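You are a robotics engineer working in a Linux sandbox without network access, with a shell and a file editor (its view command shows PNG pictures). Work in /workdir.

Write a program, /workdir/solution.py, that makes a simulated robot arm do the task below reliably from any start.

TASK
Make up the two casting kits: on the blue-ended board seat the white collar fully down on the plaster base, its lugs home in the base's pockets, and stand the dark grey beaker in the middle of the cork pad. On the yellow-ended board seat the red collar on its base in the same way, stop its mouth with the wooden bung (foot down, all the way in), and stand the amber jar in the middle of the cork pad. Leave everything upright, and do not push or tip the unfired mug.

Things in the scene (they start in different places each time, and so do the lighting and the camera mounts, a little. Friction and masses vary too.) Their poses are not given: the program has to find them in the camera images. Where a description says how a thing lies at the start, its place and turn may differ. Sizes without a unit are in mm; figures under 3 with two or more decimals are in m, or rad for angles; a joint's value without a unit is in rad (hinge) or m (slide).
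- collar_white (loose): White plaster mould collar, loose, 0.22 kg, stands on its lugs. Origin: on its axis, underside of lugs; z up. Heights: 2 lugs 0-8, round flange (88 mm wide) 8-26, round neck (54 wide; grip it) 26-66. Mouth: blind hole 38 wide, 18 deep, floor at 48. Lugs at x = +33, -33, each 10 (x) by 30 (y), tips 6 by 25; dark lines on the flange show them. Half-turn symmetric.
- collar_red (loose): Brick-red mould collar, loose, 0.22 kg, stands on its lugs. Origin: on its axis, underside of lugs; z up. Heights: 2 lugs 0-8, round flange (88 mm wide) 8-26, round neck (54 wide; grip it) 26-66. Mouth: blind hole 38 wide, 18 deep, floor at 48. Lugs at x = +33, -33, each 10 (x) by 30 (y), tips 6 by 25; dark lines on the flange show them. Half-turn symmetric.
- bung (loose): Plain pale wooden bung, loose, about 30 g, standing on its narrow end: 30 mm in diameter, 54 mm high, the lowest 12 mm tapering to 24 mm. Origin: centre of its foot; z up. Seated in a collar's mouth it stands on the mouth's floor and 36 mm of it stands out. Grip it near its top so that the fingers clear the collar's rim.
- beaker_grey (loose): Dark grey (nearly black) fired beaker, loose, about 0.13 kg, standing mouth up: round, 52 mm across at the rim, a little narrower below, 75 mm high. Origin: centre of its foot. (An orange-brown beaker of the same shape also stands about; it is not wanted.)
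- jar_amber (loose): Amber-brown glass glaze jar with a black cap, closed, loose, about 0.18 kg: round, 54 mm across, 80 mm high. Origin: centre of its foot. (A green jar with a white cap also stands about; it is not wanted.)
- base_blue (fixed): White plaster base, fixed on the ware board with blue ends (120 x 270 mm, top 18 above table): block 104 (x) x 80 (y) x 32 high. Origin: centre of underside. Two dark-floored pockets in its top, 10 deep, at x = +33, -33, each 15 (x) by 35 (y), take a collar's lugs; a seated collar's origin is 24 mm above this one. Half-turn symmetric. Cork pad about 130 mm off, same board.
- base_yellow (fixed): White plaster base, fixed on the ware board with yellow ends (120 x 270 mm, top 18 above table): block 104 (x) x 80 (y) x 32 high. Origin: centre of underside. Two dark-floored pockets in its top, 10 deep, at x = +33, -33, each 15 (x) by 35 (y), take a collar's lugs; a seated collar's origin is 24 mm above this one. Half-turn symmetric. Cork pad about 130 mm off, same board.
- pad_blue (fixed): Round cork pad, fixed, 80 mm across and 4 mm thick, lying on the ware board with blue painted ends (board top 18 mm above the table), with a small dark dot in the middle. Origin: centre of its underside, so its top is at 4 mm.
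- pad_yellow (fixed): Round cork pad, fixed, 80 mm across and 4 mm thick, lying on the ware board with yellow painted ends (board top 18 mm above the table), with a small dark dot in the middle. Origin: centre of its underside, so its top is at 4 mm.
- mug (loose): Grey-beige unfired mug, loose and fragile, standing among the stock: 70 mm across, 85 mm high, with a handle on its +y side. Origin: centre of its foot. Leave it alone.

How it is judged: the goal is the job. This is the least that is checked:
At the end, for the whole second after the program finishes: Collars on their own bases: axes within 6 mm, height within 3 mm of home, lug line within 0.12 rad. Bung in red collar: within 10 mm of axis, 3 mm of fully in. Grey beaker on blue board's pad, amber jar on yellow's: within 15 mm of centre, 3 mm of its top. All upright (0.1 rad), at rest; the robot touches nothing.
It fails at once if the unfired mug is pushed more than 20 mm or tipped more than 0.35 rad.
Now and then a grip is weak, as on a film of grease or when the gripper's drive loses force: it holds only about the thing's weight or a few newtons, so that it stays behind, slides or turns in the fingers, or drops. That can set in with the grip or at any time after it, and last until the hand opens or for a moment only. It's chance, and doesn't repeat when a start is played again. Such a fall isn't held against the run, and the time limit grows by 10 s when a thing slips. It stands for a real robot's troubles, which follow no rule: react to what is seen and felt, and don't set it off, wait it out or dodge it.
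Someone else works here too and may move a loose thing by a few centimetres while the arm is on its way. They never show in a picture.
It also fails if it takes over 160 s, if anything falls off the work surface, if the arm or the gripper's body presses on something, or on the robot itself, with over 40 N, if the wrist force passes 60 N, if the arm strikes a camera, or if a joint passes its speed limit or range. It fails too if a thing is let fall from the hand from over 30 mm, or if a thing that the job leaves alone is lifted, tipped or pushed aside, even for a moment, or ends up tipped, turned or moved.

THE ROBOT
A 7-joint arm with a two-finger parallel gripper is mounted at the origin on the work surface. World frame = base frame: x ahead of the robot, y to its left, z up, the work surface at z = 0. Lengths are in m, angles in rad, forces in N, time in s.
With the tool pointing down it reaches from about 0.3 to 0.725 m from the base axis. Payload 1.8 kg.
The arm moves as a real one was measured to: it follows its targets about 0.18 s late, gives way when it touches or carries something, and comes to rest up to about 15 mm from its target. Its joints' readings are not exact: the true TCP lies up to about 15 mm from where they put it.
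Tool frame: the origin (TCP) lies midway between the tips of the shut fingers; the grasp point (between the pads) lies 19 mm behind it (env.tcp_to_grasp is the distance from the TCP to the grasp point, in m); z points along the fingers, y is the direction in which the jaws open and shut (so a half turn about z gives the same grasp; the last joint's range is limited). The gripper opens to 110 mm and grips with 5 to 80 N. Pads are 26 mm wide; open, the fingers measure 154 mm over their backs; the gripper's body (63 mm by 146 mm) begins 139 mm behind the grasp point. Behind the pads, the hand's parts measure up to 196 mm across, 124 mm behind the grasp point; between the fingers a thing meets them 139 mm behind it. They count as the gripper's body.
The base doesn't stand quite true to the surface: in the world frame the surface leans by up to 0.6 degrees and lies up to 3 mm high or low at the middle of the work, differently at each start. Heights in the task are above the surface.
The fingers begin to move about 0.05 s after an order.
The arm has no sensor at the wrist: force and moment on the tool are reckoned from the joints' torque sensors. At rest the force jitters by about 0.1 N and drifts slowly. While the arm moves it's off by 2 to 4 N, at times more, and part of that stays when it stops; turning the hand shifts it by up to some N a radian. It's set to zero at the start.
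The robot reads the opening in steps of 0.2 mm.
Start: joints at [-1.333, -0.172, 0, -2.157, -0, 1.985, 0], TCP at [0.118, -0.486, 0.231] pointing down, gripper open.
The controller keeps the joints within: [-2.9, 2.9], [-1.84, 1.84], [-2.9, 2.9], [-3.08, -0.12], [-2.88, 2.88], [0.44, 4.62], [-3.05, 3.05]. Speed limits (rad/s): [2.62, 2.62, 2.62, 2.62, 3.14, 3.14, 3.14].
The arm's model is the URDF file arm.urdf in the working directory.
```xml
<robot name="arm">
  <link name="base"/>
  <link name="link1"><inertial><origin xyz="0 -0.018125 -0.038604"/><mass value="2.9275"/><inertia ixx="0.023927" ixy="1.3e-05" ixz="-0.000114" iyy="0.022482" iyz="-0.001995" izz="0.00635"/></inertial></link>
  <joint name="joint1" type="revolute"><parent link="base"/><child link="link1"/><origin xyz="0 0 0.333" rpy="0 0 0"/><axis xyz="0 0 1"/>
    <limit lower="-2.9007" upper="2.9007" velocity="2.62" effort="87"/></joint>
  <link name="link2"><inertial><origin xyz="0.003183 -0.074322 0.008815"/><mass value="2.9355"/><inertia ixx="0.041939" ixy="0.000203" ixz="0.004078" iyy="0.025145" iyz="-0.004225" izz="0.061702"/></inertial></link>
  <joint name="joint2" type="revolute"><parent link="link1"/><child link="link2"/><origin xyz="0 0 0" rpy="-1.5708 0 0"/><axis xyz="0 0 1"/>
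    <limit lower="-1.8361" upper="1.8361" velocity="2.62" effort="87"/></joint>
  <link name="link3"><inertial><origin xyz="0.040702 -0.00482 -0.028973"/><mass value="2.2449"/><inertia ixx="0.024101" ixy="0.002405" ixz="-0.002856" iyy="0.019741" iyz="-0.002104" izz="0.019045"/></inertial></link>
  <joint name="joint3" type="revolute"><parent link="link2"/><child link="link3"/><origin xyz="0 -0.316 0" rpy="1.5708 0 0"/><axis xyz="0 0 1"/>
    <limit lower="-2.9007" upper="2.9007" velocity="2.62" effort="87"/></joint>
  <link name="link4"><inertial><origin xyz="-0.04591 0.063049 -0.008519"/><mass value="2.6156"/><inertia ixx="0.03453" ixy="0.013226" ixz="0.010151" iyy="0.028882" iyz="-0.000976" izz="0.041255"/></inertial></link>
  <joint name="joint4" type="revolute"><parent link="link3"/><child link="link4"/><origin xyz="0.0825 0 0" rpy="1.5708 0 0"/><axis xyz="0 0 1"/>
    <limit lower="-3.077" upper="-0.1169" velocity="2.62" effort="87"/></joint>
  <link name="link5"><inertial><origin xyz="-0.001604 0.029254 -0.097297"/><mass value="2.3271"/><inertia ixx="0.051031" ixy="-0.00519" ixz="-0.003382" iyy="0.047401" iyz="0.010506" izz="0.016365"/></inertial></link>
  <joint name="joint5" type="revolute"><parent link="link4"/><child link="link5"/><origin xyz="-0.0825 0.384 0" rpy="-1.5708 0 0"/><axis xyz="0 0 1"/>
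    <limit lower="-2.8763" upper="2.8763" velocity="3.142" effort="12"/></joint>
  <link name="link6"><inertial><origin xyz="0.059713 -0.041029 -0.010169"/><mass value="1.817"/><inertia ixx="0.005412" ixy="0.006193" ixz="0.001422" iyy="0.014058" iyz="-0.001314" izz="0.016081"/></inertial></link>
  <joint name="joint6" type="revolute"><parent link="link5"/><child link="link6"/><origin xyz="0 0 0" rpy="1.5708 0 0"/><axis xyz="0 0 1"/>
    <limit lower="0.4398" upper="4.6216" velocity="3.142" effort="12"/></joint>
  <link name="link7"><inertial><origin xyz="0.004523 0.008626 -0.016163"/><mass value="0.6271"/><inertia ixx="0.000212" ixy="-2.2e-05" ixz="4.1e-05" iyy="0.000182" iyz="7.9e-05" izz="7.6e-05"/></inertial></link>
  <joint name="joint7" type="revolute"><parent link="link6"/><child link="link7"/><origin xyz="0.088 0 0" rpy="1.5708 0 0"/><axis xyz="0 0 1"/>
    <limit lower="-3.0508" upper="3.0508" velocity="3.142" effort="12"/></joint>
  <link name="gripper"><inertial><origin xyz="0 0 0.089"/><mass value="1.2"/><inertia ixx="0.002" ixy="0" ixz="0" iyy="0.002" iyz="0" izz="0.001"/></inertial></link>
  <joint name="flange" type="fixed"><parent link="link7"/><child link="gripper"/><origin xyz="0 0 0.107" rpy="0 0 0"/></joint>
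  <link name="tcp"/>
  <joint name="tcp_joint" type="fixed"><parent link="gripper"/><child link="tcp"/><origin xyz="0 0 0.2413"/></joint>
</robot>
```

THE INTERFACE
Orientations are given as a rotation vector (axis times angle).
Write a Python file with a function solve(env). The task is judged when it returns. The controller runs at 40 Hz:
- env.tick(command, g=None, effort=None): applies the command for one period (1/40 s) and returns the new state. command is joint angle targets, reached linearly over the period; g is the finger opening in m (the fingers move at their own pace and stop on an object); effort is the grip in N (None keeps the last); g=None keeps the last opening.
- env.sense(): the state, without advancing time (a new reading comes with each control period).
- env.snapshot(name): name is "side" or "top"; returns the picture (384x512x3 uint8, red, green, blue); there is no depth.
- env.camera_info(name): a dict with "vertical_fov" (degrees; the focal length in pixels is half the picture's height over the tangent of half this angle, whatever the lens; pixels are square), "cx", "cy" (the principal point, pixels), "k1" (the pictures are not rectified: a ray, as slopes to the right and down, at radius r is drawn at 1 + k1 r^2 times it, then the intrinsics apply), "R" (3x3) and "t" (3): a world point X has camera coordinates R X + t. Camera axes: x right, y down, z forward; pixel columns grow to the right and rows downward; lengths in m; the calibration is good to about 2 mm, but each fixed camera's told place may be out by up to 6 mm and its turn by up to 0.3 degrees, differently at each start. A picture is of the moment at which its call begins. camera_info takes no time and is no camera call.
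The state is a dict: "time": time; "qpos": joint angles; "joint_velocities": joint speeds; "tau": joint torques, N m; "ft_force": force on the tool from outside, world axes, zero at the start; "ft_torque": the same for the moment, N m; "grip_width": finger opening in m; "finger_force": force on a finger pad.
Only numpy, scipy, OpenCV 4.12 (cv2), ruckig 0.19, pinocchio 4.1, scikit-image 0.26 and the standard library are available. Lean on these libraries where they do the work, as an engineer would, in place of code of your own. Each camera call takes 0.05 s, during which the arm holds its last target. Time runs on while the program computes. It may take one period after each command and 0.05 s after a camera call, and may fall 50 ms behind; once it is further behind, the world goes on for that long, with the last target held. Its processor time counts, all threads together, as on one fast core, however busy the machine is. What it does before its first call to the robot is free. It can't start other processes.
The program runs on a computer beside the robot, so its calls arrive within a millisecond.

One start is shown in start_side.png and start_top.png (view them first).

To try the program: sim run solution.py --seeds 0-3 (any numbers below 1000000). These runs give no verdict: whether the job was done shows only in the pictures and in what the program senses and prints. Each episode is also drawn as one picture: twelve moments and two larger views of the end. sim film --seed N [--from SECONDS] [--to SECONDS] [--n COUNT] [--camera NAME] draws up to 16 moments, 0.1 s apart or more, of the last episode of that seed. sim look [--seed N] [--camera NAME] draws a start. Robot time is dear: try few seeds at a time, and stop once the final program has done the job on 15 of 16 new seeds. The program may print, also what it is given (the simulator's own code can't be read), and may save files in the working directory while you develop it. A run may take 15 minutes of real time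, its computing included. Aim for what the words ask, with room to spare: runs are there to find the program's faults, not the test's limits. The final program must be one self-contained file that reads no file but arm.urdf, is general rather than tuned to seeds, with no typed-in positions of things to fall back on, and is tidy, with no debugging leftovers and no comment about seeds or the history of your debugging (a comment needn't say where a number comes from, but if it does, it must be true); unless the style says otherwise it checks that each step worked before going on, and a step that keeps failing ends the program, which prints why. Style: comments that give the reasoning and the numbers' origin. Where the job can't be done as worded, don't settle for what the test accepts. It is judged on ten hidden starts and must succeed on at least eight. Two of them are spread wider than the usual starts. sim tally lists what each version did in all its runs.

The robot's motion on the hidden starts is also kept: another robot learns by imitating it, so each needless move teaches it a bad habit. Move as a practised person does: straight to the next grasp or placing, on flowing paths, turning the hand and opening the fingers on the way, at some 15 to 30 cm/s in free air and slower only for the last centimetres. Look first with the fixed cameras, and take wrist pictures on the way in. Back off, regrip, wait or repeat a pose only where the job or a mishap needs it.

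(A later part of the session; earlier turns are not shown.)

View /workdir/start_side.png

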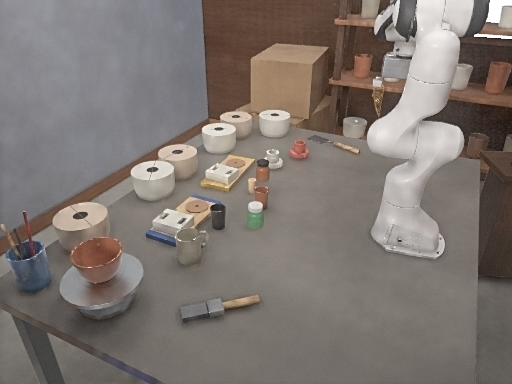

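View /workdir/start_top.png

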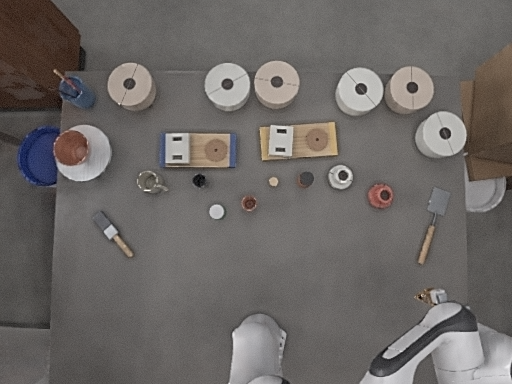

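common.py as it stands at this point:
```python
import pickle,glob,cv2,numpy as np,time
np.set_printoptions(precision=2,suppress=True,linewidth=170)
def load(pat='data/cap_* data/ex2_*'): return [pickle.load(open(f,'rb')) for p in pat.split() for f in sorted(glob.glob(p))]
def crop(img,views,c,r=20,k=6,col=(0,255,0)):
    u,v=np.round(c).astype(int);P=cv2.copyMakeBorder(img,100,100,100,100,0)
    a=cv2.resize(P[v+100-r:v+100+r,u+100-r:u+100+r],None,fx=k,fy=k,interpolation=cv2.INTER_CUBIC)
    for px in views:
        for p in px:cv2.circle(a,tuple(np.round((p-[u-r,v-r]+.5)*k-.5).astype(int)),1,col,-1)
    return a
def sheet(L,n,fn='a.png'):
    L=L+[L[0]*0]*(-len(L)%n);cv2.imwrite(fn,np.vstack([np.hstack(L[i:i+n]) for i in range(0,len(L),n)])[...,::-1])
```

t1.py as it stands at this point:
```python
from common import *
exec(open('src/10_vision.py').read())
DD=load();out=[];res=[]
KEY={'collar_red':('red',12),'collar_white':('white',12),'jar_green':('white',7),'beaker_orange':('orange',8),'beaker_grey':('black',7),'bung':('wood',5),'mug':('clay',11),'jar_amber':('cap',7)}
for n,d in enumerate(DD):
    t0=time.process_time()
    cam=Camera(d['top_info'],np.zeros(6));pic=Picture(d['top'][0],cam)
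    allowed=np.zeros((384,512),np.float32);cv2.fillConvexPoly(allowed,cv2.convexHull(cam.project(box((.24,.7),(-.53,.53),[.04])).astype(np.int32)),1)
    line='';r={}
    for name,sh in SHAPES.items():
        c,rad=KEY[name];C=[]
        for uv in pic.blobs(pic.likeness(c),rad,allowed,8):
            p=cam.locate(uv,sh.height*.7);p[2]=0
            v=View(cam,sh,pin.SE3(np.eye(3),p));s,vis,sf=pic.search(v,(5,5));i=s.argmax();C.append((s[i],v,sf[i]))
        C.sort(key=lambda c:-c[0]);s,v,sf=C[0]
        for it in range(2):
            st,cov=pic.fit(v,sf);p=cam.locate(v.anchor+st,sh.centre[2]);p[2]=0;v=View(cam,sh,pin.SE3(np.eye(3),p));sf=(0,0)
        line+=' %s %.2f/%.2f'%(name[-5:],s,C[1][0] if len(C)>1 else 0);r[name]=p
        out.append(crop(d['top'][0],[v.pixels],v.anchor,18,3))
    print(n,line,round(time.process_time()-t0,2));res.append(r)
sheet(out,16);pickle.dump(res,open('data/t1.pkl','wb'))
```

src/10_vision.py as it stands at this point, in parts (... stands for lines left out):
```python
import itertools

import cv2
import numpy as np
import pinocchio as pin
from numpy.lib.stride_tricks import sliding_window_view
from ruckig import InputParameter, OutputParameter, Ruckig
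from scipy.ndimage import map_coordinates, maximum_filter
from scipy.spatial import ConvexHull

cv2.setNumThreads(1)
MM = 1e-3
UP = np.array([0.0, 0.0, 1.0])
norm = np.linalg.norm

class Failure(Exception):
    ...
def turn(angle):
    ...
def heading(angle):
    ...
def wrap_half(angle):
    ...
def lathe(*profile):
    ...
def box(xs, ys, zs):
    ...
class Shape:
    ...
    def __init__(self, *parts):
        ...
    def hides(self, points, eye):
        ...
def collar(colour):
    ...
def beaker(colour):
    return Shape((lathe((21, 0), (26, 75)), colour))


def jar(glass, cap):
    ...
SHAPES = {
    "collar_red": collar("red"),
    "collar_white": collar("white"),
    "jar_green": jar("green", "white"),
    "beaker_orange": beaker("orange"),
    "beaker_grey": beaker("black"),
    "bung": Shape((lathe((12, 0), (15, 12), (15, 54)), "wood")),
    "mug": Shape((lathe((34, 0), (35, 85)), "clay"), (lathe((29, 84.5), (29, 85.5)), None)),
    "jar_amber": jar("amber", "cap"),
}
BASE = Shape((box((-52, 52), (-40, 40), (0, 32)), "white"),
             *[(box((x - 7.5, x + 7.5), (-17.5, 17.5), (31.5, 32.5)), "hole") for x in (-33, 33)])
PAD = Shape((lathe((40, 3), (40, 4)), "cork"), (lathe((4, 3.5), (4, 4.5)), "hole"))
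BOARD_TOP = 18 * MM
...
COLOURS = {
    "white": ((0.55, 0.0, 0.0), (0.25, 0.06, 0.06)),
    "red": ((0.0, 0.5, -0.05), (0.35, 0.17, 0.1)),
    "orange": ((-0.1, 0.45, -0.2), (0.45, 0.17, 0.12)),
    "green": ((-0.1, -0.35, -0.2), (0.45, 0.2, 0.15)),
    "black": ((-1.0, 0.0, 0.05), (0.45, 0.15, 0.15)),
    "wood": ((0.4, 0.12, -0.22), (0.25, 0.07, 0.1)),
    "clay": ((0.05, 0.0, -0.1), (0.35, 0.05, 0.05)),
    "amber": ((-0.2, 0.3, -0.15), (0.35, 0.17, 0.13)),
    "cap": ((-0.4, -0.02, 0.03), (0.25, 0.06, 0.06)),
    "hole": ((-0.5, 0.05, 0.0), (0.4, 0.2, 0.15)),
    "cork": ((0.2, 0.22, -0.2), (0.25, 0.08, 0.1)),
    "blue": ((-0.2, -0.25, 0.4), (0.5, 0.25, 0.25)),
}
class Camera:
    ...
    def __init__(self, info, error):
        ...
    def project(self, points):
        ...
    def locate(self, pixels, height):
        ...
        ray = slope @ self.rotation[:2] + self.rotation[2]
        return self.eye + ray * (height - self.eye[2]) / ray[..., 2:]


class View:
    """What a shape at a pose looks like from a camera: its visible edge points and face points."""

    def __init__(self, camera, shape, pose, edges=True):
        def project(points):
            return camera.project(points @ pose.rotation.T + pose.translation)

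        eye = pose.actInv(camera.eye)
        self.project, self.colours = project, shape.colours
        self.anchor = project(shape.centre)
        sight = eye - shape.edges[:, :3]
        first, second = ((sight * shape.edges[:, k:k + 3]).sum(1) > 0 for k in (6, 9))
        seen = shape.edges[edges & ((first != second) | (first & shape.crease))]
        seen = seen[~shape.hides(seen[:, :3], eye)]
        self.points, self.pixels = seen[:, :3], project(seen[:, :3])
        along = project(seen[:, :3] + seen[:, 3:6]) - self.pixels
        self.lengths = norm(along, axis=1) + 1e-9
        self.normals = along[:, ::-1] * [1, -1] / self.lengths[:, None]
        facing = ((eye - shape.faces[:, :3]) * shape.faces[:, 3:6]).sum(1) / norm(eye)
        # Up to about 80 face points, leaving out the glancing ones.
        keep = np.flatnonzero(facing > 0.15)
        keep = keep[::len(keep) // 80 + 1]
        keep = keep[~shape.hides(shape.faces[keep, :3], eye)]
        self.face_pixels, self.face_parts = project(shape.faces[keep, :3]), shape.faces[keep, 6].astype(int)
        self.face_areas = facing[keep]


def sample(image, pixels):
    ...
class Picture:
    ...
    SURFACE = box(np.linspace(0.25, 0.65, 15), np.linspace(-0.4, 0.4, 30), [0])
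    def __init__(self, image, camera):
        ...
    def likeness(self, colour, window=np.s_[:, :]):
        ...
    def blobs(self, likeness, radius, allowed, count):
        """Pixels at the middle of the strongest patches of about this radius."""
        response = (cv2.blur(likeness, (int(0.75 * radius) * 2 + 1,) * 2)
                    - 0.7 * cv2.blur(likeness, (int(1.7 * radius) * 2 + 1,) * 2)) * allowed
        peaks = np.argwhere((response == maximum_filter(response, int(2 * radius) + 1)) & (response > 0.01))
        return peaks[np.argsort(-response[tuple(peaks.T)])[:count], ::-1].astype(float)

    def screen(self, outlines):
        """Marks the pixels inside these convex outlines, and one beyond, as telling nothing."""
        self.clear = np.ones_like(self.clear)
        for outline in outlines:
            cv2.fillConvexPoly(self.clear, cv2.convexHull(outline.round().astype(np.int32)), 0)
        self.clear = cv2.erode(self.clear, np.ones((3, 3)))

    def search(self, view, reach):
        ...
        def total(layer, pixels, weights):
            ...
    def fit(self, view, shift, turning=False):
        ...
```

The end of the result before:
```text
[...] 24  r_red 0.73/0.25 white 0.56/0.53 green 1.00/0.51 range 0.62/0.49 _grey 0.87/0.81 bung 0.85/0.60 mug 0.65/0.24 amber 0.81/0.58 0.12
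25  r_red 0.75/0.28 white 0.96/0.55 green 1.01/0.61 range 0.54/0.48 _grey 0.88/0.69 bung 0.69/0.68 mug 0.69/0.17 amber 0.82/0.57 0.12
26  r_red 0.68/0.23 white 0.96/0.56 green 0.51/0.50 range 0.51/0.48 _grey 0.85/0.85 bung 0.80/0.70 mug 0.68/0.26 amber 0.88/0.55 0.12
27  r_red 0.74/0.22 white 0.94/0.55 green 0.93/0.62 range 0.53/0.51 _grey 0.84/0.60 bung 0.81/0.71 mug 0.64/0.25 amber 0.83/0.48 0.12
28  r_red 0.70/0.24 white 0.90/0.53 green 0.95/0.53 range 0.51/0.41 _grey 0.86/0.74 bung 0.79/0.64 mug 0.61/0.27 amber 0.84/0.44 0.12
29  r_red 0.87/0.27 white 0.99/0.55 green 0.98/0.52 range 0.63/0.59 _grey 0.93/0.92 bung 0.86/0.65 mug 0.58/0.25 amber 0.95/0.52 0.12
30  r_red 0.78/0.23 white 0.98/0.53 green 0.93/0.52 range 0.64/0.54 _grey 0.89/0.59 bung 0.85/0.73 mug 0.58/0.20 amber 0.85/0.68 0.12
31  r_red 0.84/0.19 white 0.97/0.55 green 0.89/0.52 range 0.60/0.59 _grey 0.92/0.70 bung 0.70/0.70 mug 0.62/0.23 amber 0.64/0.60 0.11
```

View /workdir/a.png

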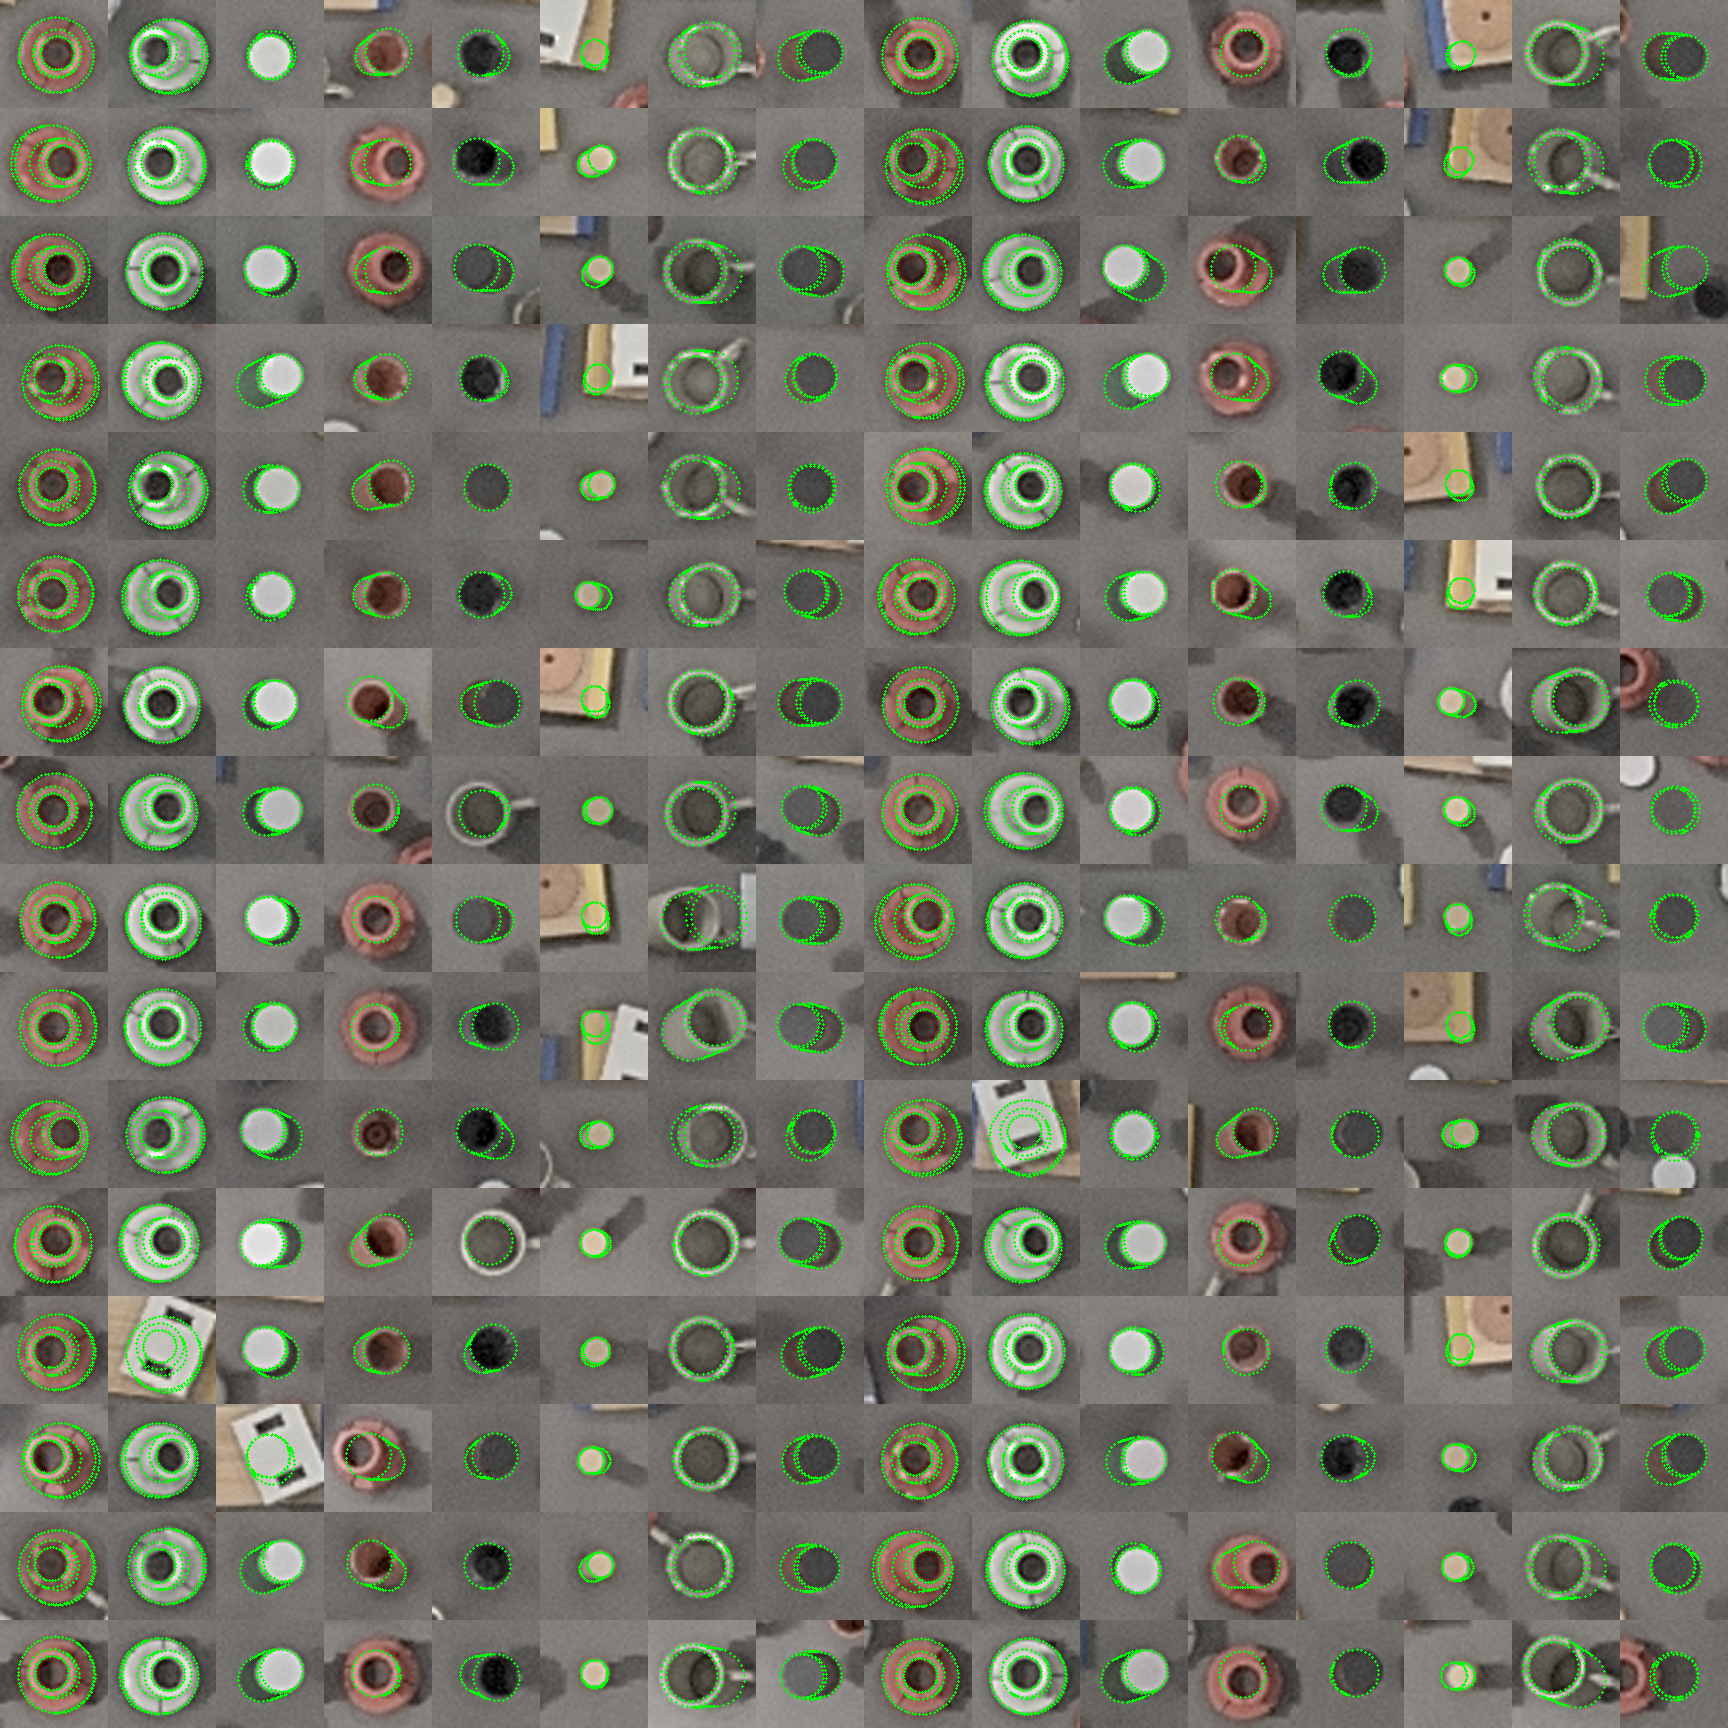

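```bash
cd /workdir; python3 - <<'E'
import re
s=open('src/10_vision.py').read()
a=s.index('    def blobs');b=s.index('    def screen')
s=s[:a]+s[b:]
s=s.replace("from scipy.ndimage import map_coordinates, maximum_filter\n","")
s=s.replace('''    return Shape((lathe((21, 0), (26, 75)), colour))''','''    return Shape((lathe((21, 0), (26, 75)), colour), (lathe((21, 74.5), (21, 75.5)), colour))''')
s=s.replace("def __init__(self, camera, shape, pose, edges=True)","def __init__(self, camera, shape, pose)").replace("edges & ((first != second) | (first & shape.crease))","(first != second) | (first & shape.crease)")
open('src/10_vision.py','w').write(s)
E
cat > src/20_scene.py <<'E'


# ---------------------------------------------------------------------------------------------
# Calibration: one Kalman filter over everything that the task says is slightly out
# ---------------------------------------------------------------------------------------------

class Rig:
    """The cameras, joint offsets and work surface for one vector of errors."""

    def __init__(self, infos, errors):
        self.cameras = {"top": Camera(infos["top"], errors[:6]), "side": Camera(infos["side"], errors[6:12])}
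        self.offsets, self.plane, self.slide = errors[12:19], errors[19:22], errors[22:]

    def surface(self, point):
        return self.plane @ [point[0] - 0.5, point[1], 1]


class Calibration:
    # About half the task's limits: cameras 0.3 degrees and 6 mm, surface 0.6 degrees and 3 mm; joint offsets
    # of this size put the TCP out by up to 15 mm. The last three are a held thing's slide in the fingers.
    SPREAD = np.array(([0.002] * 3 + [3 * MM] * 3) * 2 + [0.006] * 7 + [0.005, 0.005, 2 * MM] + [0.0] * 3)

    def __init__(self, infos):
        self.infos, self.errors, self.covariance = infos, np.zeros(25), np.diag(self.SPREAD ** 2)
        self.rig = Rig(infos, self.errors)

    def linearise(self, predict):
        value = predict(self.rig)
        steps = self.errors + 1e-5 * np.eye(25)
        return value, np.array([predict(Rig(self.infos, step)) - value for step in steps]).T / 1e-5

    def update(self, predict, measured, noise):
        """Takes in a measurement that predict(rig) models. Odd ones count less, wild ones not at all."""
        value, slope = self.linearise(predict)
        miss, own = measured - value, slope @ self.covariance @ slope.T
        surprise = miss @ np.linalg.solve(own + noise, miss)
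        if surprise > 20:
            return False
        gain = self.covariance @ slope.T @ np.linalg.inv(own + noise * max(1, surprise / 4))
        self.errors = self.errors + gain @ miss
        self.covariance = self.covariance - gain @ slope @ self.covariance
        self.rig = Rig(self.infos, self.errors)
        return True


# ---------------------------------------------------------------------------------------------
# Things
# ---------------------------------------------------------------------------------------------

class Thing:
    """Remembered by the pixel at which its centre was seen, so that its place follows the calibration."""

    def __init__(self, shape, camera, pixel, level=0.0, yaw=0.0):
        self.shape, self.camera, self.pixel, self.level, self.yaw = shape, camera, pixel, level, yaw

    def pose(self, rig):
        camera, rotation = rig.cameras[self.camera], turn(self.yaw)
        centre = rotation @ self.shape.centre
        rough = camera.locate(self.pixel, self.level + centre[2])
        return pin.SE3(rotation, camera.locate(self.pixel, rig.surface(rough) + self.level + centre[2]) - centre)

    def view(self, rig, camera):
        return View(rig.cameras[camera], self.shape, self.pose(rig))

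    def outlines(self, rig, camera):
        pose = self.pose(rig)
        return [rig.cameras[camera].project(c @ pose.rotation.T + pose.translation) for c in self.shape.corners]

    def settle(self, rig, picture, turning=False):
        """Fits the thing's edges to a picture from its own camera."""
        for _ in range(2):
            state, _ = picture.fit(self.view(rig, self.camera), (0, 0), turning)
            self.pixel = self.pixel + state[:2]
            self.yaw += state[2:].sum()
        return self


def sweep(rig, picture, shape, level=0.0, yaws=(0.0,), tiles=(2, 5), count=3):
    """The best few matches of a shape in the top picture, anywhere in reach, as (score, thing), best first.
    The look of a shape changes slowly with its place, so one view serves a whole tile of the table."""
    camera = rig.cameras["top"]
    corner, size = np.array([0.24, -0.56]), np.array([0.48, 1.12]) / tiles
    found = []
    for tile in np.ndindex(tiles):
        middle = np.r_[corner + (np.array(tile) + 0.5) * size, level]
        reach = abs(camera.project(middle + np.r_[size / 2, 0]) - camera.project(middle)) + 3
        for yaw in yaws:
            view = View(camera, shape, pin.SE3(turn(yaw), middle))
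            scores, _, shifts = picture.search(view, reach)
            for _ in range(2):
                best = scores.argmax()
                found.append((scores[best], Thing(shape, "top", view.anchor + shifts[best], level, yaw)))
                scores[norm(shifts - shifts[best], axis=1) < 12] = -1
    matches = []
    for _, thing in sorted(found, key=lambda match: -match[0]):
        if len(matches) < count and all(norm(thing.pixel - other.pixel) > 10 for _, other in matches):
            scores, _, shifts = picture.search(thing.view(rig, "top"), (3, 3))
            thing.pixel = thing.pixel + shifts[scores.argmax()]
            matches.append((scores.max(), thing))
    return sorted(matches, key=lambda match: -match[0])


def find_boards(rig, picture):
    """Both bases and both pads by name, and the boards' outlines in the top picture."""
    camera, boards = rig.cameras["top"], []
    blue = picture.likeness("blue")
    for score, base in sweep(rig, picture, BASE, BOARD_TOP, np.arange(12) * np.pi / 12, (1, 2), 4)[:2]:
        if score < 0.5:
            raise Failure("cannot see two plaster bases")
        base.settle(rig, picture, turning=True).settle(rig, picture, turning=True)
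        middle = base.pose(rig).translation
        view = View(camera, PAD, pin.SE3(np.eye(3), middle))
        scores, _, shifts = picture.search(view, (48, 48))
        apart = norm(camera.locate(view.anchor + shifts, BOARD_TOP)[:, :2] - middle[:2], axis=1)
        scores[abs(apart - 130 * MM) > 25 * MM] = -1
        pad = Thing(PAD, "top", view.anchor + shifts[scores.argmax()], BOARD_TOP).settle(rig, picture)
        along = pad.pose(rig).translation - middle
        corners = box((-140, 140), (-62, 62), [0]) * MM @ turn(np.arctan2(along[1], along[0])).T
        outline = camera.project(middle + along / 2 + corners)
        inside = cv2.fillConvexPoly(np.zeros_like(blue), cv2.convexHull(outline.astype(np.int32)), 1)
        boards.append(((blue * inside).sum(), base, pad, outline))
    yellow, blue = sorted(boards, key=lambda board: board[0])
    things = {"base_blue": blue[1], "pad_blue": blue[2], "base_yellow": yellow[1], "pad_yellow": yellow[2]}
    return things, [blue[3], yellow[3]]


def find_stock(rig, picture, taken):
    """Every loose thing by name. The surest match is settled first and its place is barred to the rest."""
    picture.screen(taken)
    matches = [(score, name, thing) for name, shape in SHAPES.items() for score, thing in sweep(rig, picture, shape)]
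    things = {}
    for score, name, thing in sorted(matches, key=lambda match: -match[0]):
        if name not in things and score > 0.3 and all(norm(thing.pixel - t.pixel) > 10 for t in things.values()):
            things[name] = thing.settle(rig, picture)
            thing.score=score;thing.second=max([s for s,n,t in matches if (n==name)!=(norm(t.pixel-thing.pixel)<10)]) #DBG
    missing = [name for name in SHAPES if name not in things]
    if missing:
        raise Failure("cannot see " + ", ".join(missing))
    return things
E
cat > t1.py <<'E'
from common import *
exec(open('src/10_vision.py').read()+open('src/20_scene.py').read())
DD=load();out=[];res=[];o2=[]
for n,d in enumerate(DD):
    t0=time.process_time()
    cal=Calibration({k:d[k+'_info'] for k in('top','side')});rig=cal.rig;pic=Picture(d['top'][0],rig.cameras['top'])
    T,ol=find_boards(rig,pic);t1=time.process_time()
    S=find_stock(rig,pic,ol)
    print(n,' '.join('%s %.2f/%.2f'%(k[-5:],S[k].score,S[k].second) for k in SHAPES),round(t1-t0,2),round(time.process_time()-t1,2))
    for k in SHAPES:v=S[k].view(rig,'top');out.append(crop(d['top'][0],[v.pixels],v.anchor,18,3))
    for k in T:v=T[k].view(rig,'top');o2.append(crop(d['top'][0],[v.pixels],v.anchor,22,3))
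    res.append({k:(t.pixel,t.level,t.yaw) for k,t in {**T,**S}.items()})
sheet(out,16);sheet(o2,12,'b.png');pickle.dump(res,open('data/t1.pkl','wb'))
E
export OMP_NUM_THREADS=1 OPENBLAS_NUM_THREADS=1; python3 t1.py
```

View /workdir/a.png

View /workdir/b.png

```text
0 r_red 0.74/0.63 white 0.84/0.46 green 1.00/0.46 range 0.69/0.63 _grey 0.83/0.62 bung 0.77/0.29 mug 0.54/0.48 amber 0.85/0.62 0.3 0.23
1 r_red 0.81/0.69 white 0.87/0.48 green 0.94/0.48 range 0.57/0.69 _grey 0.87/0.74 bung 0.59/0.29 mug 0.66/0.66 amber 0.84/0.74 0.29 0.23
2 r_red 0.76/0.60 white 0.96/0.51 green 1.01/0.49 range 0.56/0.60 _grey 0.86/0.68 bung 0.78/0.30 mug 0.54/0.63 amber 0.83/0.68 0.31 0.24
3 r_red 0.78/0.59 white 1.00/0.60 green 0.95/0.60 range 0.63/0.59 _grey 0.90/0.68 bung 0.71/0.38 mug 0.50/0.44 amber 0.79/0.68 0.29 0.24
4 r_red 0.85/0.64 white 1.04/0.63 green 1.02/0.63 range 0.58/0.64 _grey 0.86/0.69 bung 0.73/0.38 mug 0.58/0.61 amber 0.81/0.69 0.29 0.23
5 r_red 0.72/0.64 white 0.92/0.54 green 0.91/0.54 range 0.50/0.64 _grey 0.88/0.69 bung 0.87/0.30 mug 0.63/0.74 amber 0.80/0.74 0.29 0.24
6 r_red 0.74/0.50 white 0.96/0.51 green 1.00/0.51 range 0.66/0.50 _grey 0.93/0.70 bung 0.58/0.28 mug 0.49/0.57 amber 0.89/0.70 0.28 0.23
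7 r_red 0.78/0.61 white 0.97/0.55 green 0.96/0.55 range 0.54/0.61 _grey 0.91/0.74 bung 0.78/0.32 mug 0.55/0.56 amber 0.90/0.74 0.28 0.23
8 r_red 0.76/0.62 white 0.85/0.56 green 1.03/0.56 range 0.68/0.62 _grey 0.87/0.81 bung 0.78/0.28 mug 0.52/0.47 amber 0.96/0.81 0.3 0.24
9 r_red 0.75/0.63 white 0.94/0.55 green 0.99/0.55 range 0.62/0.63 _grey 0.94/0.70 bung 0.55/0.26 mug 0.65/0.73 amber 0.88/0.73 0.38 0.31
10 r_red 0.71/0.55 white 0.95/0.54 green 0.99/0.53 range 0.67/0.55 _grey 0.83/0.65 bung 0.66/0.30 mug 0.64/0.54 amber 0.82/0.65 0.26 0.23
11 r_red 0.77/0.61 white 0.93/0.52 green 0.97/0.52 range 0.60/0.61 _grey 0.87/0.67 bung 0.83/0.27 mug 0.65/0.74 amber 0.86/0.74 0.28 0.23
12 r_red 0.77/0.68 white 1.01/0.56 green 1.05/0.56 range 0.65/0.68 _grey 0.77/0.77 bung 0.74/0.34 mug 0.70/0.74 amber 0.85/0.77 0.28 0.23
13 r_red 0.83/0.69 white 0.86/0.58 green 0.98/0.58 range 0.62/0.69 _grey 0.90/0.70 bung 0.64/0.31 mug 0.73/0.70 amber 0.71/0.70 0.29 0.23
14 r_red 0.78/0.68 white 0.94/0.54 green 1.00/0.54 range 0.63/0.68 _grey 0.90/0.75 bung 0.86/0.30 mug 0.63/0.75 amber 0.79/0.70 0.28 0.23
15 r_red 0.76/0.60 white 0.93/0.51 green 0.98/0.50 range 0.50/0.60 _grey 0.93/0.69 bung 0.72/0.26 mug 0.66/0.74 amber 0.78/0.76 0.29 0.23
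16 r_red 0.77/0.67 white 1.01/0.59 green 0.98/0.59 range 0.67/0.67 _grey 0.88/0.69 bung 0.67/0.28 mug 0.64/0.63 amber 0.81/0.69 0.27 0.22
17 r_red 0.80/0.61 white 0.96/0.60 green 0.99/0.60 range 0.60/0.61 _grey 0.85/0.72 bung 0.83/0.27 mug 0.47/0.44 amber 0.87/0.72 0.29 0.23
18 r_red 0.81/0.65 white 1.00/0.64 green 1.02/0.64 range 0.56/0.65 _grey 0.82/0.65 bung 0.60/0.38 mug 0.74/0.47 amber 0.84/0.65 0.31 0.23
19 r_red 0.77/0.64 white 0.91/0.61 green 0.98/0.58 range 0.49/0.64 _grey 0.99/0.61 bung 0.53/0.29 mug 0.64/0.61 amber 0.73/0.64 0.28 0.23
20 r_red 0.76/0.64 white 0.94/0.50 green 0.99/0.50 range 0.57/0.64 _grey 0.85/0.64 bung 0.79/0.26 mug 0.56/0.58 amber 0.82/0.64 0.28 0.22
21 r_red 0.72/0.60 white 0.84/0.52 green 0.95/0.51 range 0.61/0.60 _grey 0.92/0.80 bung 0.75/0.29 mug 0.64/0.69 amber 0.87/0.80 0.3 0.23
22 r_red 0.85/0.74 white 0.99/0.57 green 0.96/0.57 range 0.60/0.74 _grey 0.85/0.73 bung 0.88/0.33 mug 0.70/0.73 amber 0.71/0.72 0.31 0.23
23 r_red 0.79/0.70 white 0.97/0.61 green 0.97/0.61 range 0.57/0.70 _grey 0.79/0.86 bung 0.90/0.31 mug 0.66/0.75 amber 0.87/0.86 0.28 0.23
24 r_red 0.74/0.67 white 0.87/0.54 green 1.00/0.54 range 0.57/0.67 _grey 0.90/0.71 bung 0.83/0.27 mug 0.66/0.70 amber 0.82/0.71 0.29 0.22
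25 r_red 0.72/0.59 white 0.98/0.62 green 1.03/0.62 range 0.58/0.59 _grey 0.90/0.76 bung 0.69/0.34 mug 0.69/0.68 amber 0.81/0.76 0.27 0.22
26 r_red 0.66/0.59 white 0.96/0.49 green 0.88/0.49 range 0.61/0.59 _grey 0.83/0.78 bung 0.81/0.25 mug 0.66/0.75 amber 0.90/0.78 0.29 0.22
27 r_red 0.72/0.54 white 0.98/0.61 green 0.93/0.61 range 0.54/0.54 _grey 0.87/0.58 bung 0.81/0.32 mug 0.62/0.53 amber 0.78/0.58 0.28 0.22
28 r_red 0.72/0.49 white 0.89/0.51 green 0.94/0.48 range 0.58/0.49 _grey 0.86/0.75 bung 0.80/0.23 mug 0.62/0.64 amber 0.85/0.75 0.29 0.22
29 r_red 0.79/0.70 white 0.96/0.52 green 0.97/0.52 range 0.61/0.70 _grey 0.96/0.80 bung 0.86/0.32 mug 0.61/0.51 amber 0.93/0.80 0.28 0.23
30 r_red 0.80/0.70 white 0.98/0.65 green 0.95/0.52 range 0.63/0.70 _grey 0.86/0.65 bung 0.90/0.27 mug 0.59/0.44 amber 0.87/0.71 0.3 0.23
31 r_red 0.86/0.74 white 0.98/0.56 green 0.89/0.56 range 0.60/0.74 _grey 0.76/0.81 bung 0.68/0.34 mug 0.61/0.40 amber 0.94/0.81 0.29 0.22
```

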